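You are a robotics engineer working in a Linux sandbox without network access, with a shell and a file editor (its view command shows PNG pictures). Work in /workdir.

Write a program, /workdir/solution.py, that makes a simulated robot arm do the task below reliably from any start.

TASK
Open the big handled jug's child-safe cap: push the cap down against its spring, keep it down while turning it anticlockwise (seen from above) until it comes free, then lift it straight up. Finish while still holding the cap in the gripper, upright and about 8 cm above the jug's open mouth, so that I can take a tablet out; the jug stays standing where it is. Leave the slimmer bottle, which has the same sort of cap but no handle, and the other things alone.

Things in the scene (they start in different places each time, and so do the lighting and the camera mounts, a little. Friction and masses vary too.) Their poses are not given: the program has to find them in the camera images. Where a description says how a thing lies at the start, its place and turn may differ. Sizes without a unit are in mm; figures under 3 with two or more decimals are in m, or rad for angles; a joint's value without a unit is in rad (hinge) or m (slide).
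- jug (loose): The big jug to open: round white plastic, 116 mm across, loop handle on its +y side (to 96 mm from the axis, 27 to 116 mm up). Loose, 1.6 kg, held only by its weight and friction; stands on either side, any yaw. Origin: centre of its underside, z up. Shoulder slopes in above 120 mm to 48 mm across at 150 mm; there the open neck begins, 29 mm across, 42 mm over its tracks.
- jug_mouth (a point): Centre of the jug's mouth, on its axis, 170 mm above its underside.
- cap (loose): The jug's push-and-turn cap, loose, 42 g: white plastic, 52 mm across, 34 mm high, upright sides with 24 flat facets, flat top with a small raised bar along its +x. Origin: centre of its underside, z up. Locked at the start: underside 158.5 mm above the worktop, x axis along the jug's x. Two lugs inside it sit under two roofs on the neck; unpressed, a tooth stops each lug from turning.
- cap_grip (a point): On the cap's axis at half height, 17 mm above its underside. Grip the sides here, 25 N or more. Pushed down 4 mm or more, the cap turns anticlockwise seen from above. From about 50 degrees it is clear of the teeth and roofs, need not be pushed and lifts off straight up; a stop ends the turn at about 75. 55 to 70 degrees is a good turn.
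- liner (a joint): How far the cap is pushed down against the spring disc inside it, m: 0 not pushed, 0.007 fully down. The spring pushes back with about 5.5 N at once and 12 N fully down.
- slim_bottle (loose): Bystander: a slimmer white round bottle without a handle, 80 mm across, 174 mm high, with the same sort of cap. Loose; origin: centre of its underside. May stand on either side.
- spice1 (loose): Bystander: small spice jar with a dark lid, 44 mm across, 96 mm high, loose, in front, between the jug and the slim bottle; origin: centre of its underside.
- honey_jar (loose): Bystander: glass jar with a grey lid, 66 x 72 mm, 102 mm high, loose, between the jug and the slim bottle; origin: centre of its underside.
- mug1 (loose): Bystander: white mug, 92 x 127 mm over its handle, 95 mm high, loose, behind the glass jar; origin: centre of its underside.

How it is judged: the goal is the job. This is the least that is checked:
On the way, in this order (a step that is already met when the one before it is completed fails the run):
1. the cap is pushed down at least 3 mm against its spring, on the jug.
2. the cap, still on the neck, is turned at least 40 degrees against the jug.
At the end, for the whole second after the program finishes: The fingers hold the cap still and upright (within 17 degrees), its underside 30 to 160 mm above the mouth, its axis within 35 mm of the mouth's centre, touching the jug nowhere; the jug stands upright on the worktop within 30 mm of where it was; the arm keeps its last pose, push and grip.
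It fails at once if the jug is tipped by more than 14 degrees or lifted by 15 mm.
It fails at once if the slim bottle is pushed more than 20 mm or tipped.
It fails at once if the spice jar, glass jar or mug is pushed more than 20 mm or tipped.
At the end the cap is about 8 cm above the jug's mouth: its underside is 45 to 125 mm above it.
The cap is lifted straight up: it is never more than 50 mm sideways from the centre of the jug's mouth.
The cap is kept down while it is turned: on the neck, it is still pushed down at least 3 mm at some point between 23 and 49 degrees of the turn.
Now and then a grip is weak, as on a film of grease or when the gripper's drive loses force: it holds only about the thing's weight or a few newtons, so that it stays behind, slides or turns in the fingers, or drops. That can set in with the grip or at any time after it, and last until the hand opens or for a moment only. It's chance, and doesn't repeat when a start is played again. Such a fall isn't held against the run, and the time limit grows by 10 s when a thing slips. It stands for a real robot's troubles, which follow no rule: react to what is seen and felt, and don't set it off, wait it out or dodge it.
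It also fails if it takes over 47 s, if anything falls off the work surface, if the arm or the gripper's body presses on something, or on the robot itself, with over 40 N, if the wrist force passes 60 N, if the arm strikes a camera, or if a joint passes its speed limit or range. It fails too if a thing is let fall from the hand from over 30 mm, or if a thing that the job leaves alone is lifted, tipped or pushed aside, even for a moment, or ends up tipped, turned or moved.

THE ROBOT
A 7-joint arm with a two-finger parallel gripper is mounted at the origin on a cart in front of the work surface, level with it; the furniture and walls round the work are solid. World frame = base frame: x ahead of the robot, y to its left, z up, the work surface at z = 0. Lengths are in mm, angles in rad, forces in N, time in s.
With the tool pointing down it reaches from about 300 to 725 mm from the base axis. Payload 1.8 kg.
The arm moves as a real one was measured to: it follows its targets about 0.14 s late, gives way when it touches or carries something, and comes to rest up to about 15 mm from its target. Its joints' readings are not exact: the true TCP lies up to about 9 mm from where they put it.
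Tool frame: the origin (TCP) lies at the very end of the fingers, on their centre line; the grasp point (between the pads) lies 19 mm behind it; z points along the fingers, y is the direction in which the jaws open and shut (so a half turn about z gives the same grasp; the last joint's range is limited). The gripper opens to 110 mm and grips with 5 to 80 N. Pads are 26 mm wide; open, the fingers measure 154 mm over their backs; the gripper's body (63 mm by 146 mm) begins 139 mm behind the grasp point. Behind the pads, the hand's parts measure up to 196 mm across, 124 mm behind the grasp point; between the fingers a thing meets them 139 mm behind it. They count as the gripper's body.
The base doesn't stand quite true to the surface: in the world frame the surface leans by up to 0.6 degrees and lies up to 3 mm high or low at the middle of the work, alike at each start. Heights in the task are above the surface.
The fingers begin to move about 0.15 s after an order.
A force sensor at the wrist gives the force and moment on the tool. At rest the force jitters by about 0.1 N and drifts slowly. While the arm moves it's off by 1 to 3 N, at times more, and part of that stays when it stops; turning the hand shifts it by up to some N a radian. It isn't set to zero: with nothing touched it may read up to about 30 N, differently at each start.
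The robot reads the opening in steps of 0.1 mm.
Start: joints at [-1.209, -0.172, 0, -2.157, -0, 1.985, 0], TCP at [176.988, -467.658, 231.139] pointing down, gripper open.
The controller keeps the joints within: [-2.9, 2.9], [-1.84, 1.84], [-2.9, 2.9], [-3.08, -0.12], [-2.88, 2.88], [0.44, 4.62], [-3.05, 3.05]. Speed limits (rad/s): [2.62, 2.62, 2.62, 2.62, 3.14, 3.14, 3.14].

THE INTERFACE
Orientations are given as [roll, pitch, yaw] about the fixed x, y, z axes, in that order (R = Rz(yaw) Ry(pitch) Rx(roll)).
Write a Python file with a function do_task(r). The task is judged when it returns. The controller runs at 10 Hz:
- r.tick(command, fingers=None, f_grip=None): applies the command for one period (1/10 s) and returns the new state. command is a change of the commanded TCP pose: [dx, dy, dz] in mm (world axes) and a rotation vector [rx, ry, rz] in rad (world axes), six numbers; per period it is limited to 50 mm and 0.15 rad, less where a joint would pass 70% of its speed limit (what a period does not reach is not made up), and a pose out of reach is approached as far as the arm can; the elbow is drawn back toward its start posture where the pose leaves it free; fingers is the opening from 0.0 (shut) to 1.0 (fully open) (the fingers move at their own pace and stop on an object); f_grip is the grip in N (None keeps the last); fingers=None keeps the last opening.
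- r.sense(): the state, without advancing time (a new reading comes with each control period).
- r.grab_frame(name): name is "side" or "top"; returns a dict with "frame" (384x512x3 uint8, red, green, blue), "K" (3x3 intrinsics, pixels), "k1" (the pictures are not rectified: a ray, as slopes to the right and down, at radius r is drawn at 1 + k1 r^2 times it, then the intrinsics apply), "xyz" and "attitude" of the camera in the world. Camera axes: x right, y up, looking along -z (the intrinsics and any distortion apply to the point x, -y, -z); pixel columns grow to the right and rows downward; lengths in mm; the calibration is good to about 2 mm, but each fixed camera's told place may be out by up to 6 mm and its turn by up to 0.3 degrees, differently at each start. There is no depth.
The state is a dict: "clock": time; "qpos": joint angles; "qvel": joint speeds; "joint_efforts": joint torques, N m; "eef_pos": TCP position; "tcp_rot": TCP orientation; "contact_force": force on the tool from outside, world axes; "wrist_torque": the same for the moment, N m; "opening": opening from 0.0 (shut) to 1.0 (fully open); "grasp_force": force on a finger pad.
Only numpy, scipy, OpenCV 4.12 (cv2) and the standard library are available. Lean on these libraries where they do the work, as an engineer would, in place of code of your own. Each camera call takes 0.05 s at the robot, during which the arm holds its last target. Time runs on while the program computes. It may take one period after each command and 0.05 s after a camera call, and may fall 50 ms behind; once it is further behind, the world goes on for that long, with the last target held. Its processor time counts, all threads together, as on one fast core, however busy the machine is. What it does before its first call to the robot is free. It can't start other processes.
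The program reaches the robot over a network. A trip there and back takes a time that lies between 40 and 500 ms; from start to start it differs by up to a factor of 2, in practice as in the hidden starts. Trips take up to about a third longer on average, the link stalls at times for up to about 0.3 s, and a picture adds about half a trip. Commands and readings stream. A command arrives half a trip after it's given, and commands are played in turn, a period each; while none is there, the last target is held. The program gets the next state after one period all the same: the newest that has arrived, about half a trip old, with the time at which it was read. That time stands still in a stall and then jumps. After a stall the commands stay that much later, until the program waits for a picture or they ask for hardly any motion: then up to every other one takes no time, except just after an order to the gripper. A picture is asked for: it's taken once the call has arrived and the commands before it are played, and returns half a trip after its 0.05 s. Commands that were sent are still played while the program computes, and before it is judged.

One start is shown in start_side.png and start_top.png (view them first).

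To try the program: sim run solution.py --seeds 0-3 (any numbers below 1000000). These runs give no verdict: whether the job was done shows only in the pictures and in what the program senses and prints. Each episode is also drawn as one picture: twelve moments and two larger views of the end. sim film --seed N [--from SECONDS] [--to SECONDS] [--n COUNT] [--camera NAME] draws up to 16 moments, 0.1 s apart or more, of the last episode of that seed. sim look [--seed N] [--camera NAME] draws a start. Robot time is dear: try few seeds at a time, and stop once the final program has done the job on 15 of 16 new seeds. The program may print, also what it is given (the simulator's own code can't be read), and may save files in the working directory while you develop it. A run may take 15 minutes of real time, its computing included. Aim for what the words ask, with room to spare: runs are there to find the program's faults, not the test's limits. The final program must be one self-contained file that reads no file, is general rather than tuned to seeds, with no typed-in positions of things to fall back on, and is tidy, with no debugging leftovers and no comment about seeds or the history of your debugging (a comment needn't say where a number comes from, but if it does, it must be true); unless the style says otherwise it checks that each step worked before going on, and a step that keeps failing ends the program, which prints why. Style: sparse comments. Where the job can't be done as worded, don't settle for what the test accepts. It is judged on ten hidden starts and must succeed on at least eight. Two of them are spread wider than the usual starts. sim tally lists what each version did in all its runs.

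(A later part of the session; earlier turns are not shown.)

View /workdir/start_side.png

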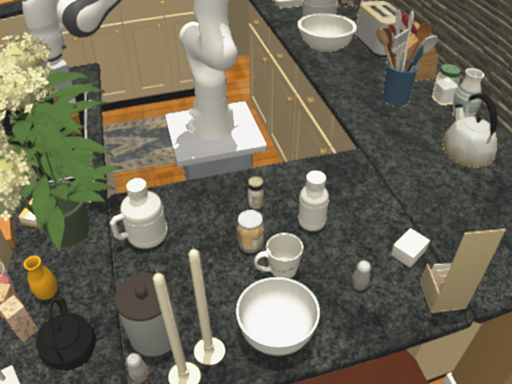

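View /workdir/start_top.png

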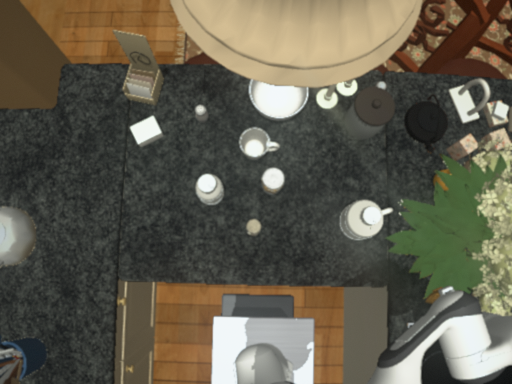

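```bash
cd /workdir; sed '/^if __name__/,$d' vis.py > exp1.py; cat >> exp1.py <<'E'
import pickle
def do_task(r):
    d={n:r.grab_frame(n) for n in ('top','side')}
    V=[View(d['top']),View(d['side'])]
    res=[]
    for xy in candidates(V[0])[0]:
        a=fit(V[:1],xy,[JUG_BODY,JUG_CAP],100); b=fit(V[1:],a[0],[JUG_BODY,JUG_CAP],100); res.append((a[1]+b[1],(a[0]+b[0])/2))
    xy=max(res,key=lambda q:q[0])[1]; print(xy)
    s=r.sense(); cmd=np.r_[s['eef_pos'],s['tcp_rot'][2]]; L=[]
    def tick(dv,tag,**k):
        nonlocal s,cmd
        dv=np.array(dv,float); cmd=cmd+dv
        s=r.tick([*dv[:3],0,0,dv[3]],**k); L.append((tag,cmd.copy(),s))
    def move(to,T,tag,**k):
        a=cmd.copy(); n=int(T*10)
        for i in range(1,n+1):
            u=i/n; u=u*u*(3-2*u); tick(a+(np.array(to)-a)*u-cmd,tag,**k); k={}
    def wait(n,tag,**k):
        for i in range(n): tick(np.zeros(4),tag,**k); k={}
    move([330,-200,270,-1.209],1.5,'via',fingers=0.15,f_grip=5)
    move([*xy,225,0.3],2,'over'); wait(10,'w')
    for ax in (0,1):
        for sg in (1,-1):
            for i in range(12): tick(np.eye(4)[ax]*sg,'creep')
            wait(3,'w')
    f0=s['contact_force'].copy()
    for i in range(70):
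        tick([0,0,-1,0],'down')
        if s['contact_force'][2]-f0[2]>17: break
    wait(5,'w')
    move([*xy,225,0.3],1,'up'); wait(10,'open',fingers=1.0)
    move([*xy,166,0.3],1,'dn'); wait(8,'w')
    f0=s['contact_force'].copy(); w=90
    for i in range(30):
        w-=2; tick(np.zeros(4),'close',fingers=w/110)
        if w<46: break
    wait(5,'w'); wait(8,'open',fingers=0.9)
    move([*xy,166,-1.27],1.2,'rot'); wait(10,'w')
    pickle.dump(L,open('data/log.pkl','wb'))
E
cat > show.py <<'E'
import pickle,sys,numpy as np
L=pickle.load(open(sys.argv[1],'rb'))
a,b=(float(sys.argv[2]),float(sys.argv[3])) if len(sys.argv)>2 else (0,99)
f=lambda v,p:' '.join(p%x for x in v)
for tag,c,s in L:
  if a<=s['clock']<=b:
    ro=s['tcp_rot']
    print('%.2f %-6s'%(s['clock'],tag[:6]),'c',f(c[:3],'%.1f'),'%.1f'%np.degrees(c[3]),'p',f(s['eef_pos'],'%.1f'),'r',f(np.degrees([ro[0]%(2*np.pi)-np.pi,ro[1],ro[2]]),'%.1f'),'F',f(s['contact_force'],'%.1f'),'T',f(s['wrist_torque'],'%.2f'),'w %.1f g %.0f'%(s['opening']*110,s['grasp_force']))
E
sim run exp1.py --seeds 3; python3 show.py data/log.pkl 2.5 99
```

```text
seed 3: ran (28.4 s)
  peaks (forces smoothed over 0.04 s; joint_speed as a share of its limit): {'wrist_N': 18.9, 'joint_speed': 0.47}
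  printed:
    [ 525.33333333 -230.        ]
seed 3 drawn, picture: /workdir/pics/film_5_3.png
1 run
2.54 over   c 398.8 -210.6 254.2 -38.8 p 365.2 -200.3 259.6 r 0.3 -0.6 -51.3 F 0.6 -0.4 0.8 T 0.06 0.06 0.01 w 16.5 g 0
2.64 over   c 413.1 -212.8 250.9 -32.5 p 377.7 -202.0 256.5 r 0.3 -0.6 -45.7 F 4.0 1.5 -1.9 T 0.06 0.04 0.02 w 16.5 g 0
2.74 over   c 427.7 -215.0 247.5 -26.0 p 391.4 -204.0 253.3 r 0.3 -0.6 -39.7 F 2.6 0.6 0.8 T 0.04 0.04 0.01 w 16.5 g 0
2.84 over   c 442.3 -217.2 244.1 -19.6 p 405.8 -206.1 249.9 r 0.3 -0.6 -33.4 F 2.7 -0.0 0.7 T 0.02 0.02 0.01 w 16.5 g 0
2.94 over   c 456.6 -219.4 240.8 -13.2 p 420.4 -208.2 246.3 r 0.4 -0.5 -27.0 F 1.0 -0.6 -1.1 T 0.02 0.03 0.01 w 16.5 g 0
3.04 over   c 470.3 -221.5 237.7 -7.2 p 434.9 -210.2 242.7 r 0.4 -0.5 -20.6 F 0.9 -1.5 -0.3 T 0.02 0.02 0.02 w 16.5 g 0
3.14 over   c 483.1 -223.5 234.7 -1.5 p 449.2 -212.2 239.2 r 0.4 -0.4 -14.3 F 0.7 0.4 0.4 T 0.01 0.02 0.01 w 16.5 g 0
3.24 over   c 494.8 -225.3 232.0 3.7 p 462.9 -214.1 235.8 r 0.5 -0.4 -8.3 F 2.6 -1.2 -0.2 T 0.00 0.02 0.00 w 16.5 g 0
3.34 over   c 505.0 -226.9 229.7 8.2 p 475.8 -215.9 232.6 r 0.5 -0.4 -2.7 F 1.6 -1.3 -0.6 T -0.00 0.01 0.01 w 16.5 g 0
3.44 over   c 513.5 -228.2 227.7 11.9 p 487.5 -217.6 229.6 r 0.6 -0.3 2.4 F 0.5 0.3 0.5 T 0.00 0.00 0.00 w 16.5 g 0
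3.54 over   c 519.9 -229.2 226.3 14.8 p 498.0 -219.2 227.0 r 0.6 -0.4 6.8 F 1.2 1.3 0.1 T -0.02 0.01 0.00 w 16.5 g 0
3.64 over   c 523.9 -229.8 225.3 16.6 p 507.1 -220.7 224.7 r 0.6 -0.4 10.5 F 2.7 -0.6 0.6 T -0.02 0.01 0.00 w 16.5 g 0
3.74 over   c 525.3 -230.0 225.0 17.2 p 514.3 -221.9 222.9 r 0.6 -0.4 13.2 F 2.4 0.1 1.0 T -0.03 -0.00 0.01 w 16.5 g 0
3.84 w      c 525.3 -230.0 225.0 17.2 p 519.3 -222.9 221.5 r 0.6 -0.5 14.9 F 2.3 -0.1 0.1 T -0.03 0.00 0.00 w 16.5 g 0
3.94 w      c 525.3 -230.0 225.0 17.2 p 522.0 -223.6 220.9 r 0.6 -0.5 15.7 F 1.9 0.4 0.4 T -0.02 0.01 -0.00 w 16.5 g 0
4.04 w      c 525.3 -230.0 225.0 17.2 p 523.0 -224.0 220.9 r 0.6 -0.5 16.0 F 2.2 -0.3 0.2 T -0.02 0.03 0.00 w 16.5 g 0
4.14 w      c 525.3 -230.0 225.0 17.2 p 523.3 -224.2 221.2 r 0.6 -0.6 16.2 F 1.8 -0.1 0.2 T -0.01 0.05 -0.00 w 16.5 g 0
4.24 w      c 525.3 -230.0 225.0 17.2 p 523.5 -224.4 221.4 r 0.5 -0.6 16.2 F 1.9 0.1 0.1 T -0.02 0.06 -0.01 w 16.5 g 0
4.34 w      c 525.3 -230.0 225.0 17.2 p 523.5 -224.4 221.5 r 0.5 -0.6 16.2 F 1.6 0.0 0.2 T -0.01 0.05 -0.00 w 16.5 g 0
4.44 w      c 525.3 -230.0 225.0 17.2 p 523.5 -224.4 221.5 r 0.5 -0.6 16.2 F 1.7 -0.0 0.1 T -0.01 0.06 -0.00 w 16.5 g 0
4.54 w      c 525.3 -230.0 225.0 17.2 p 523.5 -224.5 221.5 r 0.5 -0.6 16.2 F 1.5 0.2 0.2 T -0.01 0.07 -0.01 w 16.5 g 0
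4.64 w      c 525.3 -230.0 225.0 17.2 p 523.5 -224.5 221.5 r 0.5 -0.6 16.2 F 1.5 0.0 0.2 T -0.01 0.06 0.00 w 16.5 g 0
4.74 w      c 525.3 -230.0 225.0 17.2 p 523.5 -224.5 221.5 r 0.5 -0.6 16.2 F 1.7 0.0 0.3 T -0.02 0.06 -0.00 w 16.5 g 0
4.84 creep  c 526.3 -230.0 225.0 17.2 p 523.4 -224.6 221.4 r 0.5 -0.5 16.2 F 1.6 0.2 0.1 T -0.02 0.05 0.00 w 16.5 g 0
4.94 creep  c 527.3 -230.0 225.0 17.2 p 523.5 -224.6 221.5 r 0.5 -0.5 16.2 F 1.5 0.1 -0.0 T -0.02 0.06 -0.00 w 16.5 g 0
5.04 creep  c 528.3 -230.0 225.0 17.2 p 523.9 -224.5 221.8 r 0.5 -0.6 16.3 F 1.7 0.1 -0.0 T -0.01 0.07 -0.00 w 16.5 g 0
5.14 creep  c 529.3 -230.0 225.0 17.2 p 524.6 -224.4 222.2 r 0.4 -0.6 16.3 F 1.7 -0.0 0.3 T -0.01 0.06 -0.01 w 16.5 g 0
5.24 creep  c 530.3 -230.0 225.0 17.2 p 525.6 -224.3 222.4 r 0.4 -0.7 16.4 F 1.9 -0.3 0.3 T -0.01 0.07 -0.00 w 16.5 g 0
5.34 creep  c 531.3 -230.0 225.0 17.2 p 526.7 -224.3 222.4 r 0.4 -0.7 16.4 F 1.6 0.0 0.2 T -0.01 0.06 0.00 w 16.5 g 0
5.44 creep  c 532.3 -230.0 225.0 17.2 p 527.8 -224.4 222.3 r 0.4 -0.7 16.4 F 1.8 -0.1 0.5 T -0.01 0.06 -0.00 w 16.5 g 0
5.54 creep  c 533.3 -230.0 225.0 17.2 p 529.0 -224.5 222.2 r 0.4 -0.7 16.5 F 2.2 -0.1 -0.3 T -0.01 0.07 -0.00 w 16.5 g 0
5.64 creep  c 534.3 -230.0 225.0 17.2 p 530.1 -224.6 222.1 r 0.4 -0.7 16.5 F 1.9 -0.3 0.1 T -0.01 0.06 0.00 w 16.5 g 0
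5.74 creep  c 535.3 -230.0 225.0 17.2 p 531.3 -224.7 222.0 r 0.3 -0.8 16.5 F 1.8 0.3 0.4 T -0.01 0.07 0.00 w 16.5 g 0
5.84 creep  c 536.3 -230.0 225.0 17.2 p 532.5 -224.8 222.0 r 0.3 -0.8 16.6 F 1.6 -0.4 0.0 T -0.01 0.07 -0.00 w 16.5 g 0
5.94 creep  c 537.3 -230.0 225.0 17.2 p 533.6 -224.8 221.9 r 0.3 -0.8 16.6 F 1.9 0.4 -0.0 T -0.01 0.07 -0.00 w 16.5 g 0
6.04 w      c 537.3 -230.0 225.0 17.2 p 534.8 -224.9 221.9 r 0.3 -0.8 16.6 F 1.5 -0.3 0.4 T -0.01 0.06 -0.00 w 16.5 g 0
6.14 w      c 537.3 -230.0 225.0 17.2 p 535.6 -225.0 221.9 r 0.3 -0.9 16.7 F 1.8 -0.2 0.0 T -0.01 0.06 -0.00 w 16.5 g 0
6.24 w      c 537.3 -230.0 225.0 17.2 p 536.0 -225.1 221.8 r 0.3 -0.8 16.7 F 1.6 0.0 0.4 T -0.01 0.06 -0.00 w 16.5 g 0
6.34 creep  c 536.3 -230.0 225.0 17.2 p 536.2 -225.2 221.7 r 0.3 -0.8 16.7 F 1.8 -0.0 0.2 T -0.01 0.07 -0.00 w 16.5 g 0
6.44 creep  c 535.3 -230.0 225.0 17.2 p 536.0 -225.3 221.7 r 0.3 -0.8 16.7 F 1.9 0.1 0.1 T -0.00 0.07 0.00 w 16.5 g 0
6.54 creep  c 534.3 -230.0 225.0 17.2 p 535.8 -225.5 221.6 r 0.3 -0.8 16.6 F 1.7 0.1 0.1 T -0.01 0.07 -0.01 w 16.5 g 0
6.64 creep  c 533.3 -230.0 225.0 17.2 p 535.5 -225.8 221.6 r 0.3 -0.8 16.6 F 1.7 0.4 0.4 T -0.01 0.07 -0.00 w 16.5 g 0
6.74 creep  c 532.3 -230.0 225.0 17.2 p 535.2 -226.2 221.6 r 0.3 -0.7 16.6 F 1.9 0.2 0.3 T -0.01 0.06 -0.00 w 16.5 g 0
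6.84 creep  c 531.3 -230.0 225.0 17.2 p 534.9 -226.5 221.5 r 0.3 -0.7 16.5 F 1.7 0.1 -0.0 T -0.01 0.06 0.00 w 16.5 g 0
6.94 creep  c 530.3 -230.0 225.0 17.2 p 534.6 -226.8 221.5 r 0.3 -0.7 16.5 F 1.6 0.1 0.1 T -0.01 0.06 0.01 w 16.5 g 0
7.04 creep  c 529.3 -230.0 225.0 17.2 p 534.3 -227.1 221.4 r 0.4 -0.7 16.4 F 1.8 -0.3 0.1 T -0.01 0.06 0.00 w 16.5 g 0
7.14 creep  c 528.3 -230.0 225.0 17.2 p 534.0 -227.4 221.4 r 0.4 -0.7 16.4 F 1.8 0.1 -0.2 T -0.01 0.06 -0.01 w 16.5 g 0
7.24 creep  c 527.3 -230.0 225.0 17.2 p 533.7 -227.7 221.3 r 0.4 -0.6 16.4 F 2.2 -0.0 0.1 T -0.01 0.06 -0.00 w 16.5 g 0
7.34 creep  c 526.3 -230.0 225.0 17.2 p 533.4 -228.0 221.3 r 0.4 -0.6 16.3 F 1.8 -0.2 0.4 T -0.01 0.06 0.00 w 16.5 g 0
7.44 creep  c 525.3 -230.0 225.0 17.2 p 533.1 -228.3 221.3 r 0.4 -0.6 16.3 F 1.7 0.1 0.1 T -0.01 0.05 -0.01 w 16.5 g 0
7.54 w      c 525.3 -230.0 225.0 17.2 p 532.8 -228.6 221.2 r 0.4 -0.6 16.3 F 2.0 -0.1 0.1 T -0.01 0.06 -0.00 w 16.5 g 0
7.64 w      c 525.3 -230.0 225.0 17.2 p 532.6 -228.9 221.2 r 0.4 -0.5 16.3 F 1.7 -0.2 -0.0 T -0.01 0.06 0.01 w 16.5 g 0
7.74 w      c 525.3 -230.0 225.0 17.2 p 532.5 -229.0 221.2 r 0.4 -0.5 16.3 F 1.9 -0.1 0.1 T -0.01 0.06 0.00 w 16.5 g 0
7.84 creep  c 525.3 -229.0 225.0 17.2 p 532.5 -229.0 221.2 r 0.4 -0.5 16.3 F 1.8 -0.0 0.1 T -0.01 0.06 0.00 w 16.5 g 0
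7.94 creep  c 525.3 -228.0 225.0 17.2 p 532.6 -228.8 221.2 r 0.4 -0.5 16.3 F 1.6 -0.1 0.3 T -0.02 0.06 -0.00 w 16.5 g 0
8.04 creep  c 525.3 -227.0 225.0 17.2 p 532.8 -228.2 221.2 r 0.4 -0.5 16.4 F 1.8 -0.0 0.2 T -0.01 0.06 -0.00 w 16.5 g 0
8.14 creep  c 525.3 -226.0 225.0 17.2 p 533.1 -227.4 221.1 r 0.4 -0.5 16.5 F 1.7 -0.2 0.4 T -0.01 0.06 -0.00 w 16.5 g 0
8.24 creep  c 525.3 -225.0 225.0 17.2 p 533.4 -226.4 221.1 r 0.4 -0.5 16.6 F 1.7 -0.1 -0.1 T -0.01 0.06 -0.01 w 16.5 g 0
8.34 creep  c 525.3 -224.0 225.0 17.2 p 533.7 -225.5 221.1 r 0.4 -0.5 16.6 F 1.8 -0.4 0.3 T -0.01 0.06 -0.00 w 16.5 g 0
8.44 creep  c 525.3 -223.0 225.0 17.2 p 534.0 -224.7 221.0 r 0.4 -0.5 16.7 F 2.0 -0.0 0.3 T -0.02 0.05 -0.00 w 16.5 g 0
8.54 creep  c 525.3 -222.0 225.0 17.2 p 534.1 -223.9 220.8 r 0.5 -0.5 16.8 F 1.9 -0.3 0.1 T -0.02 0.06 -0.01 w 16.5 g 0
8.64 creep  c 525.3 -221.0 225.0 17.2 p 534.3 -223.0 220.6 r 0.5 -0.4 16.9 F 1.5 0.1 0.2 T -0.01 0.05 -0.00 w 16.5 g 0
8.74 creep  c 525.3 -220.0 225.0 17.2 p 534.4 -222.2 220.4 r 0.5 -0.4 17.0 F 1.9 0.1 -0.0 T -0.01 0.05 -0.00 w 16.5 g 0
8.84 creep  c 525.3 -219.0 225.0 17.2 p 534.5 -221.3 220.1 r 0.5 -0.4 17.1 F 1.4 0.1 0.0 T -0.02 0.05 -0.01 w 16.5 g 0
8.94 creep  c 525.3 -218.0 225.0 17.2 p 534.7 -220.5 219.9 r 0.5 -0.4 17.1 F 2.0 -0.1 0.1 T -0.02 0.05 0.00 w 16.5 g 0
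9.04 w      c 525.3 -218.0 225.0 17.2 p 534.8 -219.6 219.7 r 0.5 -0.4 17.2 F 1.9 0.4 0.1 T -0.01 0.05 0.00 w 16.5 g 0
9.14 w      c 525.3 -218.0 225.0 17.2 p 535.0 -218.9 219.5 r 0.6 -0.3 17.3 F 1.9 -0.3 -0.0 T -0.01 0.04 0.00 w 16.5 g 0
9.24 w      c 525.3 -218.0 225.0 17.2 p 535.0 -218.7 219.5 r 0.6 -0.3 17.3 F 1.6 -0.2 0.0 T -0.01 0.05 -0.01 w 16.5 g 0
9.34 creep  c 525.3 -219.0 225.0 17.2 p 535.0 -218.7 219.5 r 0.6 -0.3 17.3 F 1.5 -0.2 0.1 T -0.01 0.05 0.00 w 16.5 g 0
9.44 creep  c 525.3 -220.0 225.0 17.2 p 534.8 -219.0 219.5 r 0.6 -0.3 17.3 F 1.6 -0.1 0.1 T -0.01 0.05 -0.00 w 16.5 g 0
9.54 creep  c 525.3 -221.0 225.0 17.2 p 534.6 -219.7 219.5 r 0.5 -0.3 17.2 F 1.8 -0.2 0.1 T -0.01 0.04 -0.01 w 16.5 g 0
9.64 creep  c 525.3 -222.0 225.0 17.2 p 534.2 -220.6 219.5 r 0.5 -0.3 17.1 F 1.6 0.3 0.2 T -0.02 0.04 -0.00 w 16.5 g 0
9.74 creep  c 525.3 -223.0 225.0 17.2 p 533.8 -221.4 219.5 r 0.5 -0.3 17.0 F 2.0 -0.2 0.3 T -0.01 0.04 -0.00 w 16.5 g 0
9.84 creep  c 525.3 -224.0 225.0 17.2 p 533.5 -222.3 219.5 r 0.5 -0.3 16.9 F 1.9 -0.2 0.2 T -0.01 0.05 0.00 w 16.5 g 0
9.94 creep  c 525.3 -225.0 225.0 17.2 p 533.2 -223.1 219.5 r 0.5 -0.3 16.9 F 1.9 -0.2 0.5 T -0.01 0.05 0.00 w 16.5 g 0
10.04 creep  c 525.3 -226.0 225.0 17.2 p 532.9 -223.8 219.5 r 0.5 -0.3 16.8 F 1.8 0.4 0.0 T -0.01 0.04 0.00 w 16.5 g 0
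10.14 creep  c 525.3 -227.0 225.0 17.2 p 532.5 -224.5 219.4 r 0.5 -0.3 16.7 F 1.5 0.2 0.2 T -0.01 0.05 -0.00 w 16.5 g 0
10.24 creep  c 525.3 -228.0 225.0 17.2 p 532.2 -225.3 219.5 r 0.5 -0.3 16.6 F 2.3 -0.4 0.1 T -0.01 0.05 -0.00 w 16.5 g 0
10.34 creep  c 525.3 -229.0 225.0 17.2 p 531.9 -226.0 219.4 r 0.5 -0.3 16.5 F 1.7 -0.1 -0.2 T -0.01 0.05 -0.00 w 16.5 g 0
10.44 creep  c 525.3 -230.0 225.0 17.2 p 531.6 -226.8 219.4 r 0.5 -0.3 16.5 F 1.3 -0.2 -0.3 T -0.01 0.05 0.00 w 16.5 g 0
10.54 w      c 525.3 -230.0 225.0 17.2 p 531.3 -227.5 219.4 r 0.5 -0.3 16.4 F 1.8 0.2 0.6 T -0.01 0.05 -0.00 w 16.5 g 0
10.64 w      c 525.3 -230.0 225.0 17.2 p 531.0 -228.1 219.4 r 0.5 -0.3 16.3 F 1.5 -0.1 -0.1 T -0.02 0.05 -0.00 w 16.5 g 0
10.74 w      c 525.3 -230.0 225.0 17.2 p 530.9 -228.3 219.4 r 0.5 -0.3 16.3 F 2.0 0.1 -0.0 T -0.02 0.05 0.01 w 16.5 g 0
10.84 down   c 525.3 -230.0 224.0 17.2 p 530.9 -228.3 219.4 r 0.5 -0.3 16.3 F 2.0 0.1 -0.2 T -0.01 0.04 0.00 w 16.5 g 0
10.94 down   c 525.3 -230.0 223.0 17.2 p 530.9 -228.3 219.4 r 0.5 -0.3 16.3 F 2.0 -0.2 0.1 T -0.01 0.04 -0.00 w 16.5 g 0
11.04 down   c 525.3 -230.0 222.0 17.2 p 530.9 -228.3 219.4 r 0.5 -0.3 16.3 F 1.8 0.0 0.1 T -0.01 0.04 -0.01 w 16.5 g 0
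11.14 down   c 525.3 -230.0 221.0 17.2 p 530.9 -228.3 219.4 r 0.5 -0.3 16.3 F 2.0 0.0 -0.1 T -0.01 0.04 0.00 w 16.5 g 0
11.24 down   c 525.3 -230.0 220.0 17.2 p 530.9 -228.3 219.4 r 0.5 -0.3 16.3 F 1.8 0.1 0.2 T -0.02 0.04 0.00 w 16.5 g 0
11.34 down   c 525.3 -230.0 219.0 17.2 p 530.6 -228.2 219.0 r 0.5 -0.2 16.3 F 1.9 -0.1 0.1 T -0.02 0.04 0.00 w 16.5 g 0
11.44 down   c 525.3 -230.0 218.0 17.2 p 530.0 -227.9 218.3 r 0.6 -0.2 16.3 F 1.7 0.2 0.0 T -0.01 0.04 -0.00 w 16.5 g 0
11.54 down   c 525.3 -230.0 217.0 17.2 p 529.3 -227.6 217.4 r 0.7 -0.1 16.3 F 1.7 0.0 0.3 T -0.01 0.03 0.00 w 16.5 g 0
11.64 down   c 525.3 -230.0 216.0 17.2 p 528.6 -227.3 216.6 r 0.7 -0.0 16.3 F 2.0 -0.2 0.1 T -0.01 0.04 0.00 w 16.5 g 0
11.74 down   c 525.3 -230.0 215.0 17.2 p 528.0 -227.1 215.8 r 0.8 0.0 16.3 F 1.9 0.3 -0.0 T -0.02 0.03 -0.00 w 16.5 g 0
11.84 down   c 525.3 -230.0 214.0 17.2 p 527.7 -227.0 215.0 r 0.8 0.1 16.3 F 1.9 0.2 -0.2 T -0.02 0.04 -0.00 w 16.5 g 0
11.94 down   c 525.3 -230.0 213.0 17.2 p 527.6 -227.0 214.1 r 0.8 0.0 16.3 F 1.9 0.3 0.1 T -0.02 0.03 -0.01 w 16.5 g 0
12.04 down   c 525.3 -230.0 212.0 17.2 p 527.5 -227.0 213.2 r 0.8 0.0 16.3 F 1.8 -0.0 0.0 T -0.02 0.03 0.01 w 16.5 g 0
12.14 down   c 525.3 -230.0 211.0 17.2 p 527.3 -226.9 212.3 r 0.8 0.0 16.3 F 2.1 -0.0 0.3 T -0.01 0.03 -0.00 w 16.5 g 0
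12.24 down   c 525.3 -230.0 210.0 17.2 p 527.2 -226.9 211.5 r 0.8 0.0 16.3 F 1.8 -0.1 0.4 T -0.01 0.02 0.00 w 16.5 g 0
12.34 down   c 525.3 -230.0 209.0 17.2 p 527.0 -226.9 210.6 r 0.8 0.0 16.3 F 1.8 -0.3 0.2 T -0.02 0.03 0.00 w 16.5 g 0
12.44 down   c 525.3 -230.0 208.0 17.2 p 526.9 -226.8 209.7 r 0.8 0.0 16.3 F 2.0 -0.2 0.1 T -0.02 0.04 -0.00 w 16.5 g 0
12.54 down   c 525.3 -230.0 207.0 17.2 p 526.8 -226.8 208.8 r 0.7 0.0 16.3 F 1.9 0.1 0.3 T -0.02 0.03 0.00 w 16.5 g 0
12.64 down   c 525.3 -230.0 206.0 17.2 p 526.6 -226.7 208.0 r 0.7 0.0 16.3 F 2.2 -0.3 0.2 T -0.02 0.02 0.00 w 16.5 g 0
12.74 down   c 525.3 -230.0 205.0 17.2 p 526.5 -226.7 207.1 r 0.7 0.0 16.3 F 1.8 0.1 0.2 T -0.02 0.03 -0.00 w 16.5 g 0
12.84 down   c 525.3 -230.0 204.0 17.2 p 526.4 -226.7 206.2 r 0.7 -0.0 16.3 F 1.6 0.1 0.3 T -0.01 0.03 0.00 w 16.5 g 0
12.94 down   c 525.3 -230.0 203.0 17.2 p 526.2 -226.6 205.4 r 0.7 -0.0 16.3 F 2.3 0.2 0.3 T -0.02 0.04 -0.00 w 16.5 g 0
13.04 down   c 525.3 -230.0 202.0 17.2 p 526.1 -226.6 204.5 r 0.7 -0.0 16.3 F 1.9 -0.0 0.3 T -0.02 0.03 0.00 w 16.5 g 0
13.14 down   c 525.3 -230.0 201.0 17.2 p 526.0 -226.5 203.7 r 0.7 -0.0 16.3 F 1.8 0.1 0.1 T -0.01 0.04 -0.00 w 16.5 g 0
13.24 down   c 525.3 -230.0 200.0 17.2 p 525.8 -226.5 202.8 r 0.7 -0.0 16.3 F 1.5 -0.2 0.2 T -0.02 0.03 -0.00 w 16.5 g 0
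13.34 down   c 525.3 -230.0 199.0 17.2 p 525.7 -226.5 202.0 r 0.7 -0.0 16.3 F 1.6 -0.1 0.7 T -0.02 0.04 -0.00 w 16.5 g 0
13.44 down   c 525.3 -230.0 198.0 17.2 p 525.6 -226.4 201.1 r 0.7 -0.0 16.3 F 2.0 0.0 0.1 T -0.01 0.03 -0.00 w 16.5 g 0
13.54 down   c 525.3 -230.0 197.0 17.2 p 525.5 -226.4 200.2 r 0.7 -0.1 16.3 F 1.4 -0.1 0.6 T -0.00 0.07 0.01 w 16.5 g 1
13.64 down   c 525.3 -230.0 196.0 17.2 p 525.6 -226.5 200.1 r 0.7 -0.1 16.3 F 1.6 0.4 2.1 T 0.06 0.21 0.00 w 16.5 g 1
13.74 down   c 525.3 -230.0 195.0 17.2 p 525.6 -226.5 200.1 r 0.7 -0.1 16.3 F 1.3 0.2 2.3 T 0.07 0.23 -0.00 w 16.5 g 1
13.84 down   c 525.3 -230.0 194.0 17.2 p 525.6 -226.5 200.0 r 0.7 -0.1 16.3 F 1.1 0.4 2.8 T 0.11 0.29 0.00 w 16.5 g 1
13.94 down   c 525.3 -230.0 193.0 17.2 p 525.7 -226.5 199.9 r 0.7 -0.1 16.3 F 0.8 0.4 3.5 T 0.14 0.36 0.00 w 16.5 g 2
14.04 down   c 525.3 -230.0 192.0 17.2 p 525.7 -226.5 199.9 r 0.6 -0.1 16.3 F 0.7 0.5 4.2 T 0.17 0.45 -0.00 w 16.5 g 2
14.14 down   c 525.3 -230.0 191.0 17.2 p 525.7 -226.5 199.8 r 0.6 -0.1 16.3 F 0.5 0.6 4.9 T 0.21 0.51 -0.00 w 16.5 g 2
14.24 down   c 525.3 -230.0 190.0 17.2 p 525.7 -226.5 199.7 r 0.6 -0.1 16.3 F 0.4 0.7 5.1 T 0.23 0.57 0.00 w 16.5 g 3
14.34 down   c 525.3 -230.0 189.0 17.2 p 525.7 -226.5 199.5 r 0.6 -0.1 16.3 F 0.5 0.9 5.4 T 0.24 0.58 0.00 w 16.5 g 3
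14.44 down   c 525.3 -230.0 188.0 17.2 p 525.7 -226.5 199.0 r 0.6 -0.1 16.3 F 0.3 0.8 5.8 T 0.24 0.61 0.00 w 16.5 g 3
14.54 down   c 525.3 -230.0 187.0 17.2 p 525.7 -226.5 198.5 r 0.6 -0.1 16.3 F 0.0 0.8 6.2 T 0.26 0.64 0.00 w 16.5 g 3
14.64 down   c 525.3 -230.0 186.0 17.2 p 525.7 -226.5 198.1 r 0.6 -0.2 16.3 F -0.2 0.6 6.5 T 0.28 0.67 0.00 w 16.5 g 3
14.74 down   c 525.3 -230.0 185.0 17.2 p 525.7 -226.5 197.7 r 0.6 -0.2 16.3 F -0.4 1.2 7.0 T 0.29 0.70 0.00 w 16.5 g 3
14.84 down   c 525.3 -230.0 184.0 17.2 p 525.7 -226.5 197.3 r 0.6 -0.2 16.3 F -0.6 0.6 7.1 T 0.31 0.73 -0.00 w 16.5 g 4
14.94 down   c 525.3 -230.0 183.0 17.2 p 525.8 -226.5 196.9 r 0.6 -0.2 16.3 F -0.4 0.9 7.6 T 0.33 0.76 -0.00 w 16.5 g 4
15.04 down   c 525.3 -230.0 182.0 17.2 p 525.8 -226.5 196.5 r 0.5 -0.2 16.3 F -0.6 0.6 8.1 T 0.33 0.78 0.01 w 16.5 g 4
15.14 down   c 525.3 -230.0 181.0 17.2 p 525.8 -226.5 196.1 r 0.5 -0.2 16.3 F -0.4 1.1 8.5 T 0.34 0.80 -0.00 w 16.5 g 4
15.24 down   c 525.3 -230.0 180.0 17.2 p 525.8 -226.5 195.7 r 0.5 -0.2 16.3 F -0.8 0.9 8.9 T 0.36 0.84 -0.00 w 16.5 g 4
15.34 down   c 525.3 -230.0 179.0 17.2 p 525.8 -226.5 195.3 r 0.5 -0.3 16.3 F -0.6 1.0 9.2 T 0.37 0.86 0.01 w 16.5 g 4
15.44 down   c 525.3 -230.0 178.0 17.2 p 525.8 -226.5 194.9 r 0.5 -0.3 16.3 F -0.8 0.7 9.3 T 0.39 0.89 0.01 w 16.5 g 5
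15.54 down   c 525.3 -230.0 177.0 17.2 p 525.8 -226.5 194.5 r 0.5 -0.3 16.3 F -0.3 0.9 9.7 T 0.40 0.91 0.00 w 16.5 g 5
15.64 down   c 525.3 -230.0 176.0 17.2 p 525.8 -226.5 194.1 r 0.5 -0.3 16.3 F -0.4 1.3 10.2 T 0.41 0.94 0.00 w 16.5 g 5
15.74 down   c 525.3 -230.0 175.0 17.2 p 525.8 -226.5 193.7 r 0.5 -0.3 16.3 F -0.3 1.2 10.3 T 0.43 0.97 -0.00 w 16.5 g 5
15.84 down   c 525.3 -230.0 174.0 17.2 p 525.8 -226.5 193.3 r 0.4 -0.3 16.3 F -0.7 1.1 10.7 T 0.44 1.00 0.00 w 16.5 g 5
15.94 down   c 525.3 -230.0 173.0 17.2 p 525.8 -226.5 192.9 r 0.4 -0.3 16.3 F -0.7 1.1 11.0 T 0.46 1.03 0.01 w 16.5 g 5
16.04 down   c 525.3 -230.0 172.0 17.2 p 525.8 -226.5 192.5 r 0.4 -0.4 16.3 F -1.2 1.0 11.5 T 0.48 1.06 0.00 w 16.5 g 6
16.14 down   c 525.3 -230.0 171.0 17.2 p 525.9 -226.5 192.1 r 0.4 -0.4 16.3 F -1.7 1.3 12.9 T 0.53 1.21 0.01 w 16.5 g 6
16.24 down   c 525.3 -230.0 170.0 17.2 p 525.9 -226.6 192.1 r 0.4 -0.4 16.3 F -1.2 1.5 12.8 T 0.55 1.22 0.01 w 16.5 g 6
16.34 down   c 525.3 -230.0 169.0 17.2 p 525.9 -226.6 192.1 r 0.4 -0.4 16.3 F -1.7 1.5 13.5 T 0.58 1.29 0.01 w 16.5 g 7
16.44 down   c 525.3 -230.0 168.0 17.2 p 525.9 -226.6 192.0 r 0.4 -0.4 16.3 F -1.8 1.7 14.2 T 0.62 1.36 0.00 w 16.5 g 7
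16.54 down   c 525.3 -230.0 167.0 17.2 p 525.9 -226.6 192.0 r 0.4 -0.4 16.3 F -2.2 1.6 15.1 T 0.65 1.43 0.01 w 16.5 g 7
16.64 down   c 525.3 -230.0 166.0 17.2 p 525.9 -226.6 192.0 r 0.4 -0.4 16.3 F -2.5 1.9 15.8 T 0.68 1.51 0.01 w 16.5 g 8
16.74 down   c 525.3 -230.0 165.0 17.2 p 525.9 -226.6 191.9 r 0.4 -0.4 16.3 F -2.4 1.7 16.4 T 0.71 1.58 0.00 w 16.5 g 8
16.84 down   c 525.3 -230.0 164.0 17.2 p 525.9 -226.6 191.9 r 0.4 -0.4 16.3 F -2.7 2.1 16.9 T 0.76 1.66 -0.00 w 16.5 g 8
16.94 down   c 525.3 -230.0 163.0 17.2 p 525.9 -226.6 191.8 r 0.4 -0.4 16.3 F -3.2 2.4 17.6 T 0.79 1.73 0.00 w 16.5 g 9
17.04 w      c 525.3 -230.0 163.0 17.2 p 525.9 -226.6 191.8 r 0.4 -0.4 16.3 F -3.3 2.2 18.4 T 0.83 1.79 0.00 w 16.5 g 9
17.14 w      c 525.3 -230.0 163.0 17.2 p 525.9 -226.6 191.8 r 0.4 -0.4 16.3 F -3.3 2.4 18.1 T 0.83 1.81 0.01 w 16.5 g 9
17.24 w      c 525.3 -230.0 163.0 17.2 p 525.9 -226.6 191.8 r 0.4 -0.4 16.3 F -3.2 2.1 18.3 T 0.83 1.81 0.01 w 16.5 g 9
17.34 w      c 525.3 -230.0 163.0 17.2 p 525.9 -226.6 191.8 r 0.4 -0.4 16.3 F -3.1 2.2 18.3 T 0.83 1.80 0.01 w 16.5 g 9
17.44 w      c 525.3 -230.0 163.0 17.2 p 525.9 -226.6 191.8 r 0.4 -0.4 16.3 F -3.3 2.2 18.5 T 0.82 1.81 0.01 w 16.5 g 9
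17.54 up     c 525.3 -230.0 164.7 17.2 p 525.9 -226.6 191.8 r 0.4 -0.4 16.3 F -3.2 2.2 18.4 T 0.82 1.81 0.01 w 16.5 g 9
17.64 up     c 525.3 -230.0 169.4 17.2 p 525.9 -226.6 191.8 r 0.4 -0.4 16.3 F -3.2 2.3 18.3 T 0.82 1.80 0.01 w 16.5 g 9
17.74 up     c 525.3 -230.0 176.4 17.2 p 526.0 -226.6 191.9 r 0.4 -0.4 16.3 F -3.1 2.4 16.3 T 0.79 1.73 -0.00 w 16.5 g 8
17.84 up     c 525.3 -230.0 184.8 17.2 p 526.0 -226.6 192.1 r 0.3 -0.4 16.3 F -1.7 1.7 12.9 T 0.56 1.25 0.00 w 16.5 g 6
17.94 up     c 525.3 -230.0 194.0 17.2 p 526.1 -226.7 192.6 r 0.3 -0.5 16.3 F -1.2 1.4 10.8 T 0.48 1.12 0.01 w 16.5 g 6
18.04 up     c 525.3 -230.0 203.2 17.2 p 526.5 -226.9 195.2 r 0.2 -0.5 16.3 F -0.9 0.6 8.6 T 0.37 0.90 0.01 w 16.5 g 4
18.14 up     c 525.3 -230.0 211.6 17.2 p 526.6 -226.9 199.8 r 0.3 -0.5 16.3 F 0.4 -0.4 4.7 T 0.24 0.63 -0.00 w 16.5 g 2
18.24 up     c 525.3 -230.0 218.6 17.2 p 527.3 -227.2 202.9 r 0.2 -0.5 16.3 F 2.8 -0.0 -0.1 T -0.02 0.02 -0.00 w 16.5 g 0
18.34 up     c 525.3 -230.0 223.3 17.2 p 527.3 -227.2 205.7 r 0.3 -0.5 16.3 F 2.1 0.7 0.2 T -0.00 0.05 -0.00 w 16.5 g 0
18.44 up     c 525.3 -230.0 225.0 17.2 p 527.7 -227.3 209.9 r 0.4 -0.4 16.3 F 1.5 0.8 0.3 T -0.00 0.06 -0.00 w 16.5 g 0
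18.54 open   c 525.3 -230.0 225.0 17.2 p 528.7 -227.7 214.1 r 0.4 -0.4 16.3 F 2.2 0.3 0.6 T -0.00 0.05 -0.00 w 16.5 g 0
18.64 open   c 525.3 -230.0 225.0 17.2 p 529.5 -228.1 216.8 r 0.3 -0.5 16.3 F 1.8 0.1 0.5 T -0.01 0.04 -0.00 w 16.5 g 0
18.74 open   c 525.3 -230.0 225.0 17.2 p 529.7 -228.2 217.5 r 0.3 -0.5 16.3 F 1.8 0.1 0.1 T -0.01 0.05 -0.00 w 39.3 g 0
18.84 open   c 525.3 -230.0 225.0 17.2 p 529.6 -228.2 217.5 r 0.3 -0.5 16.3 F 1.6 0.2 0.1 T 0.00 0.06 -0.00 w 78.8 g 0
18.94 open   c 525.3 -230.0 225.0 17.2 p 529.5 -228.1 217.4 r 0.3 -0.4 16.3 F 2.0 0.1 0.2 T -0.01 0.05 -0.00 w 105.7 g 0
19.04 open   c 525.3 -230.0 225.0 17.2 p 529.5 -228.1 217.4 r 0.4 -0.4 16.3 F 1.8 0.1 0.1 T -0.01 0.06 -0.00 w 109.5 g 0
19.14 open   c 525.3 -230.0 225.0 17.2 p 529.5 -228.1 217.4 r 0.3 -0.4 16.3 F 1.8 0.0 -0.3 T -0.01 0.06 0.00 w 109.9 g 0
19.24 open   c 525.3 -230.0 225.0 17.2 p 529.5 -228.1 217.4 r 0.4 -0.4 16.3 F 1.9 0.1 0.1 T 0.00 0.06 0.00 w 110.0 g 0
19.34 open   c 525.3 -230.0 225.0 17.2 p 529.5 -228.1 217.4 r 0.4 -0.4 16.3 F 1.9 -0.0 0.1 T -0.01 0.06 -0.00 w 110.0 g 0
19.44 open   c 525.3 -230.0 225.0 17.2 p 529.5 -228.1 217.4 r 0.4 -0.4 16.3 F 1.9 0.2 0.2 T -0.00 0.06 0.00 w 110.0 g 0
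19.54 dn     c 525.3 -230.0 223.3 17.2 p 529.5 -228.1 217.4 r 0.4 -0.4 16.3 F 1.9 0.2 0.0 T -0.00 0.06 -0.01 w 110.0 g 0
19.64 dn     c 525.3 -230.0 218.9 17.2 p 529.5 -228.1 217.4 r 0.4 -0.4 16.3 F 1.7 0.1 0.2 T -0.01 0.06 -0.01 w 110.0 g 0
19.74 dn     c 525.3 -230.0 212.3 17.2 p 529.5 -228.1 217.4 r 0.4 -0.4 16.3 F 2.0 0.1 0.1 T -0.00 0.05 -0.00 w 110.0 g 0
19.84 dn     c 525.3 -230.0 204.2 17.2 p 528.8 -227.9 216.6 r 0.4 -0.4 16.3 F 2.7 -0.3 0.6 T -0.02 0.01 -0.01 w 110.0 g 0
19.94 dn     c 525.3 -230.0 195.5 17.2 p 527.3 -227.3 213.2 r 0.5 -0.2 16.3 F 0.9 -0.3 1.3 T -0.00 0.06 -0.00 w 110.0 g 0
20.04 dn     c 525.3 -230.0 186.8 17.2 p 526.7 -227.0 206.7 r 0.5 -0.2 16.3 F 1.3 -0.0 0.6 T -0.01 0.05 0.00 w 110.0 g 0
20.14 dn     c 525.3 -230.0 178.7 17.2 p 526.4 -226.9 197.8 r 0.6 -0.2 16.3 F 1.3 -0.5 -0.5 T -0.01 0.05 0.00 w 110.0 g 0
20.24 dn     c 525.3 -230.0 172.1 17.2 p 526.2 -226.8 188.0 r 0.6 -0.1 16.3 F 1.8 -0.2 -0.2 T -0.01 0.04 -0.01 w 110.0 g 0
20.34 dn     c 525.3 -230.0 167.7 17.2 p 526.1 -226.7 178.9 r 0.7 -0.1 16.3 F 1.5 0.2 -0.3 T -0.01 0.04 -0.01 w 110.0 g 0
20.44 dn     c 525.3 -230.0 166.0 17.2 p 526.0 -226.6 171.6 r 0.7 -0.0 16.3 F 1.5 -0.4 -0.3 T -0.02 0.03 -0.01 w 110.0 g 0
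20.54 w      c 525.3 -230.0 166.0 17.2 p 525.8 -226.5 166.9 r 0.8 0.0 16.3 F 2.5 -0.3 0.2 T -0.01 0.02 -0.00 w 110.0 g 0
20.64 w      c 525.3 -230.0 166.0 17.2 p 525.6 -226.5 165.0 r 0.8 0.1 16.3 F 1.8 0.0 -0.1 T -0.02 0.03 -0.01 w 110.0 g 0
20.74 w      c 525.3 -230.0 166.0 17.2 p 525.8 -226.5 164.9 r 0.8 0.0 16.3 F 1.4 -0.2 0.1 T -0.02 0.03 -0.00 w 110.0 g 0
20.84 w      c 525.3 -230.0 166.0 17.2 p 525.9 -226.5 165.0 r 0.8 0.0 16.3 F 1.9 -0.1 0.3 T -0.01 0.03 0.00 w 110.0 g 0
20.94 w      c 525.3 -230.0 166.0 17.2 p 525.9 -226.6 165.0 r 0.7 0.0 16.3 F 1.8 0.1 0.2 T -0.01 0.03 -0.00 w 110.0 g 0
21.04 w      c 525.3 -230.0 166.0 17.2 p 525.9 -226.6 165.0 r 0.7 0.0 16.3 F 1.8 0.1 0.1 T -0.01 0.03 -0.00 w 110.0 g 0
21.14 w      c 525.3 -230.0 166.0 17.2 p 525.9 -226.6 165.0 r 0.7 0.0 16.3 F 1.9 0.1 0.3 T -0.01 0.04 -0.00 w 110.0 g 0
21.24 w      c 525.3 -230.0 166.0 17.2 p 525.9 -226.6 165.0 r 0.7 0.0 16.3 F 1.8 0.2 0.4 T -0.01 0.02 0.00 w 110.0 g 0
21.34 close  c 525.3 -230.0 166.0 17.2 p 525.9 -226.6 165.0 r 0.7 0.0 16.3 F 1.9 -0.2 0.0 T -0.02 0.03 0.00 w 110.0 g 0
21.44 close  c 525.3 -230.0 166.0 17.2 p 525.9 -226.6 165.0 r 0.7 0.0 16.3 F 1.8 -0.1 0.3 T -0.01 0.03 0.00 w 110.0 g 0
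21.54 close  c 525.3 -230.0 166.0 17.2 p 525.9 -226.6 165.0 r 0.7 0.0 16.3 F 1.7 -0.1 0.1 T -0.02 0.03 0.00 w 93.4 g 0
21.64 close  c 525.3 -230.0 166.0 17.2 p 525.9 -226.6 165.0 r 0.7 0.0 16.3 F 1.8 -0.1 0.2 T -0.02 0.03 -0.00 w 87.0 g 0
21.74 close  c 525.3 -230.0 166.0 17.2 p 525.9 -226.6 165.0 r 0.7 0.0 16.3 F 2.0 -0.1 0.2 T -0.02 0.03 0.00 w 84.4 g 0
21.84 close  c 525.3 -230.0 166.0 17.2 p 525.9 -226.6 165.0 r 0.7 0.0 16.3 F 1.8 -0.0 0.1 T -0.02 0.03 0.00 w 82.3 g 0
21.94 close  c 525.3 -230.0 166.0 17.2 p 525.9 -226.6 165.0 r 0.7 0.0 16.3 F 1.8 0.2 0.3 T -0.01 0.03 0.00 w 80.4 g 0
22.04 close  c 525.3 -230.0 166.0 17.2 p 525.9 -226.6 165.0 r 0.7 0.0 16.3 F 2.1 0.0 0.2 T -0.01 0.03 0.00 w 78.3 g 0
22.14 close  c 525.3 -230.0 166.0 17.2 p 525.9 -226.6 165.0 r 0.7 0.0 16.3 F 1.8 -0.1 0.1 T -0.01 0.03 -0.00 w 76.3 g 0
22.24 close  c 525.3 -230.0 166.0 17.2 p 525.9 -226.6 165.0 r 0.7 0.0 16.3 F 2.0 -0.0 0.1 T -0.02 0.03 -0.00 w 74.4 g 0
22.34 close  c 525.3 -230.0 166.0 17.2 p 525.9 -226.6 165.0 r 0.7 0.0 16.3 F 1.9 0.1 0.3 T -0.02 0.03 -0.00 w 72.3 g 0
22.44 close  c 525.3 -230.0 166.0 17.2 p 525.9 -226.6 165.0 r 0.7 0.0 16.3 F 1.9 0.0 0.1 T -0.02 0.03 -0.01 w 70.3 g 0
22.54 close  c 525.3 -230.0 166.0 17.2 p 525.9 -226.6 165.0 r 0.7 0.0 16.3 F 1.8 0.1 0.3 T -0.01 0.03 -0.01 w 68.4 g 0
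22.64 close  c 525.3 -230.0 166.0 17.2 p 525.9 -226.6 165.0 r 0.7 0.0 16.3 F 2.0 -0.1 0.1 T -0.01 0.02 0.00 w 66.3 g 0
22.74 close  c 525.3 -230.0 166.0 17.2 p 525.9 -226.6 165.0 r 0.7 0.0 16.3 F 2.1 -0.0 0.4 T -0.02 0.03 -0.00 w 64.3 g 0
22.84 close  c 525.3 -230.0 166.0 17.2 p 525.9 -226.6 165.0 r 0.7 0.0 16.3 F 2.0 -0.0 0.1 T -0.01 0.02 -0.01 w 62.4 g 0
22.94 close  c 525.3 -230.0 166.0 17.2 p 525.9 -226.6 165.0 r 0.7 0.0 16.3 F 1.9 0.1 0.5 T -0.01 0.03 -0.00 w 60.3 g 0
23.04 close  c 525.3 -230.0 166.0 17.2 p 525.9 -226.6 165.0 r 0.7 0.0 16.3 F 1.8 0.1 0.1 T -0.01 0.03 -0.01 w 58.3 g 0
23.14 close  c 525.3 -230.0 166.0 17.2 p 526.0 -226.6 165.0 r 0.7 0.0 16.3 F 1.8 -0.1 0.4 T -0.04 0.02 0.00 w 56.4 g 0
23.24 close  c 525.3 -230.0 166.0 17.2 p 526.0 -226.7 165.0 r 0.7 0.0 16.3 F 1.9 0.1 0.0 T -0.05 0.01 0.00 w 54.4 g 0
23.34 close  c 525.3 -230.0 166.0 17.2 p 526.4 -227.0 165.1 r 0.7 -0.0 16.3 F 2.6 -0.6 0.2 T -0.12 -0.06 -0.01 w 52.3 g 0
23.44 close  c 525.3 -230.0 166.0 17.2 p 526.4 -227.2 165.1 r 0.7 -0.1 16.3 F 2.4 -0.2 -0.1 T -0.08 -0.04 0.00 w 50.8 g 5
23.54 close  c 525.3 -230.0 166.0 17.2 p 526.4 -227.2 165.1 r 0.7 -0.1 16.3 F 2.2 -0.2 -0.3 T -0.10 -0.04 0.00 w 50.8 g 5
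23.64 w      c 525.3 -230.0 166.0 17.2 p 526.4 -227.2 165.1 r 0.7 -0.1 16.3 F 2.1 -0.1 -0.3 T -0.10 -0.04 -0.00 w 50.8 g 5
23.74 w      c 525.3 -230.0 166.0 17.2 p 526.4 -227.2 165.1 r 0.7 -0.1 16.3 F 2.0 -0.1 -0.3 T -0.11 -0.04 0.00 w 50.8 g 5
23.84 w      c 525.3 -230.0 166.0 17.2 p 526.4 -227.2 165.1 r 0.7 -0.1 16.3 F 2.0 -0.2 -0.2 T -0.11 -0.03 0.01 w 50.8 g 5
23.94 w      c 525.3 -230.0 166.0 17.2 p 526.4 -227.2 165.1 r 0.7 -0.1 16.3 F 2.3 -0.2 -0.2 T -0.11 -0.03 0.00 w 50.8 g 5
24.04 w      c 525.3 -230.0 166.0 17.2 p 526.4 -227.2 165.1 r 0.7 -0.1 16.3 F 2.0 -0.3 -0.2 T -0.11 -0.04 0.00 w 50.8 g 5
24.14 open   c 525.3 -230.0 166.0 17.2 p 526.4 -227.2 165.1 r 0.7 -0.1 16.3 F 2.2 -0.3 -0.4 T -0.10 -0.03 0.00 w 50.8 g 5
24.24 open   c 525.3 -230.0 166.0 17.2 p 526.4 -227.2 165.1 r 0.7 -0.1 16.3 F 2.1 -0.1 -0.1 T -0.11 -0.03 0.00 w 50.8 g 5
24.34 open   c 525.3 -230.0 166.0 17.2 p 526.5 -227.1 165.1 r 0.7 -0.1 16.3 F 2.1 0.0 -0.2 T -0.01 0.02 -0.00 w 73.6 g 0
24.44 open   c 525.3 -230.0 166.0 17.2 p 526.5 -227.0 165.1 r 0.7 -0.1 16.3 F 1.7 0.1 0.3 T -0.01 0.04 -0.00 w 95.6 g 0
24.54 open   c 525.3 -230.0 166.0 17.2 p 526.5 -226.9 165.1 r 0.7 -0.1 16.3 F 2.0 -0.1 0.1 T -0.02 0.03 -0.00 w 98.6 g 0
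24.64 open   c 525.3 -230.0 166.0 17.2 p 526.5 -226.9 165.2 r 0.7 -0.1 16.3 F 1.9 -0.2 0.3 T -0.02 0.03 -0.00 w 99.0 g 0
24.74 open   c 525.3 -230.0 166.0 17.2 p 526.5 -226.9 165.1 r 0.7 -0.1 16.3 F 1.8 -0.1 0.2 T -0.01 0.03 -0.00 w 99.0 g 0
24.84 open   c 525.3 -230.0 166.0 17.2 p 526.5 -226.9 165.1 r 0.7 -0.1 16.3 F 1.9 0.1 0.1 T -0.01 0.03 -0.00 w 99.0 g 0
24.94 rot    c 525.3 -230.0 166.0 15.4 p 526.5 -226.9 165.1 r 0.7 -0.1 16.3 F 2.0 0.1 0.1 T -0.01 0.03 -0.01 w 99.0 g 0
25.04 rot    c 525.3 -230.0 166.0 10.5 p 526.4 -227.2 165.1 r 0.7 -0.1 16.2 F 2.2 0.7 0.5 T 0.01 0.03 -0.00 w 99.0 g 0
25.14 rot    c 525.3 -230.0 166.0 3.1 p 526.0 -228.1 165.1 r 0.7 -0.0 14.3 F 2.0 0.2 0.1 T -0.01 0.03 0.01 w 99.0 g 0
25.24 rot    c 525.3 -230.0 166.0 -6.1 p 525.7 -228.8 165.1 r 0.6 0.0 9.6 F 2.5 0.8 0.1 T -0.03 0.04 0.01 w 99.0 g 0
25.34 rot    c 525.3 -230.0 166.0 -16.6 p 525.7 -228.9 165.1 r 0.6 0.1 2.7 F 1.8 -0.0 0.6 T -0.01 0.03 0.00 w 99.0 g 0
25.44 rot    c 525.3 -230.0 166.0 -27.8 p 525.8 -228.6 165.1 r 0.6 0.2 -5.2 F 1.9 0.3 1.2 T 0.00 0.02 -0.00 w 99.0 g 0
25.54 rot    c 525.3 -230.0 166.0 -38.9 p 526.0 -228.2 165.1 r 0.5 0.3 -13.5 F 2.8 0.2 0.5 T 0.01 -0.00 0.01 w 99.0 g 0
25.64 rot    c 525.3 -230.0 166.0 -49.4 p 526.0 -228.0 165.1 r 0.4 0.4 -22.0 F 2.9 0.3 0.5 T 0.02 -0.01 0.00 w 99.0 g 0
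25.74 rot    c 525.3 -230.0 166.0 -58.7 p 526.0 -228.1 165.1 r 0.3 0.4 -30.5 F 1.6 1.3 0.1 T 0.01 -0.01 0.01 w 99.0 g 0
25.84 rot    c 525.3 -230.0 166.0 -66.1 p 525.9 -228.3 165.1 r 0.2 0.5 -39.1 F 2.3 -0.1 0.4 T 0.01 -0.02 0.01 w 99.0 g 0
25.94 rot    c 525.3 -230.0 166.0 -71.0 p 525.9 -228.5 165.1 r 0.1 0.5 -47.2 F 2.1 -1.3 -0.7 T -0.00 -0.03 0.01 w 99.0 g 0
26.04 rot    c 525.3 -230.0 166.0 -72.8 p 525.8 -228.5 165.2 r 0.1 0.5 -53.8 F 2.4 -0.2 -0.6 T -0.00 -0.03 -0.00 w 99.0 g 0
26.14 w      c 525.3 -230.0 166.0 -72.8 p 525.8 -228.6 165.2 r 0.0 0.5 -58.2 F 2.5 0.5 0.2 T 0.01 -0.04 0.01 w 99.0 g 0
26.24 w      c 525.3 -230.0 166.0 -72.8 p 525.8 -228.7 165.2 r -0.0 0.5 -60.3 F 1.8 0.3 0.3 T 0.01 -0.04 0.01 w 99.0 g 0
26.34 w      c 525.3 -230.0 166.0 -72.8 p 525.7 -228.8 165.2 r -0.0 0.5 -61.1 F 2.4 -0.3 -0.1 T 0.00 -0.04 0.02 w 99.0 g 0
26.44 w      c 525.3 -230.0 166.0 -72.8 p 525.7 -228.9 165.2 r -0.0 0.5 -61.4 F 2.1 0.2 -0.1 T 0.00 -0.05 0.01 w 99.0 g 0
26.54 w      c 525.3 -230.0 166.0 -72.8 p 525.7 -228.9 165.2 r -0.0 0.5 -61.5 F 2.2 0.3 0.1 T 0.01 -0.05 0.01 w 99.0 g 0
26.64 w      c 525.3 -230.0 166.0 -72.8 p 525.7 -228.9 165.2 r -0.0 0.5 -61.6 F 2.1 0.2 0.1 T -0.00 -0.05 0.02 w 99.0 g 0
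26.74 w      c 525.3 -230.0 166.0 -72.8 p 525.7 -228.9 165.2 r -0.0 0.5 -61.6 F 2.1 0.2 0.1 T 0.00 -0.05 0.01 w 99.0 g 0
26.84 w      c 525.3 -230.0 166.0 -72.8 p 525.7 -228.9 165.2 r -0.0 0.5 -61.6 F 2.2 0.1 0.2 T 0.01 -0.05 0.03 w 99.0 g 0
26.94 w      c 525.3 -230.0 166.0 -72.8 p 525.7 -228.9 165.2 r -0.0 0.5 -61.6 F 2.3 0.2 0.1 T 0.00 -0.05 0.02 w 99.0 g 0
27.04 w      c 525.3 -230.0 166.0 -72.8 p 525.7 -228.9 165.2 r -0.0 0.5 -61.6 F 2.2 0.0 0.1 T 0.00 -0.05 0.01 w 99.0 g 0
```

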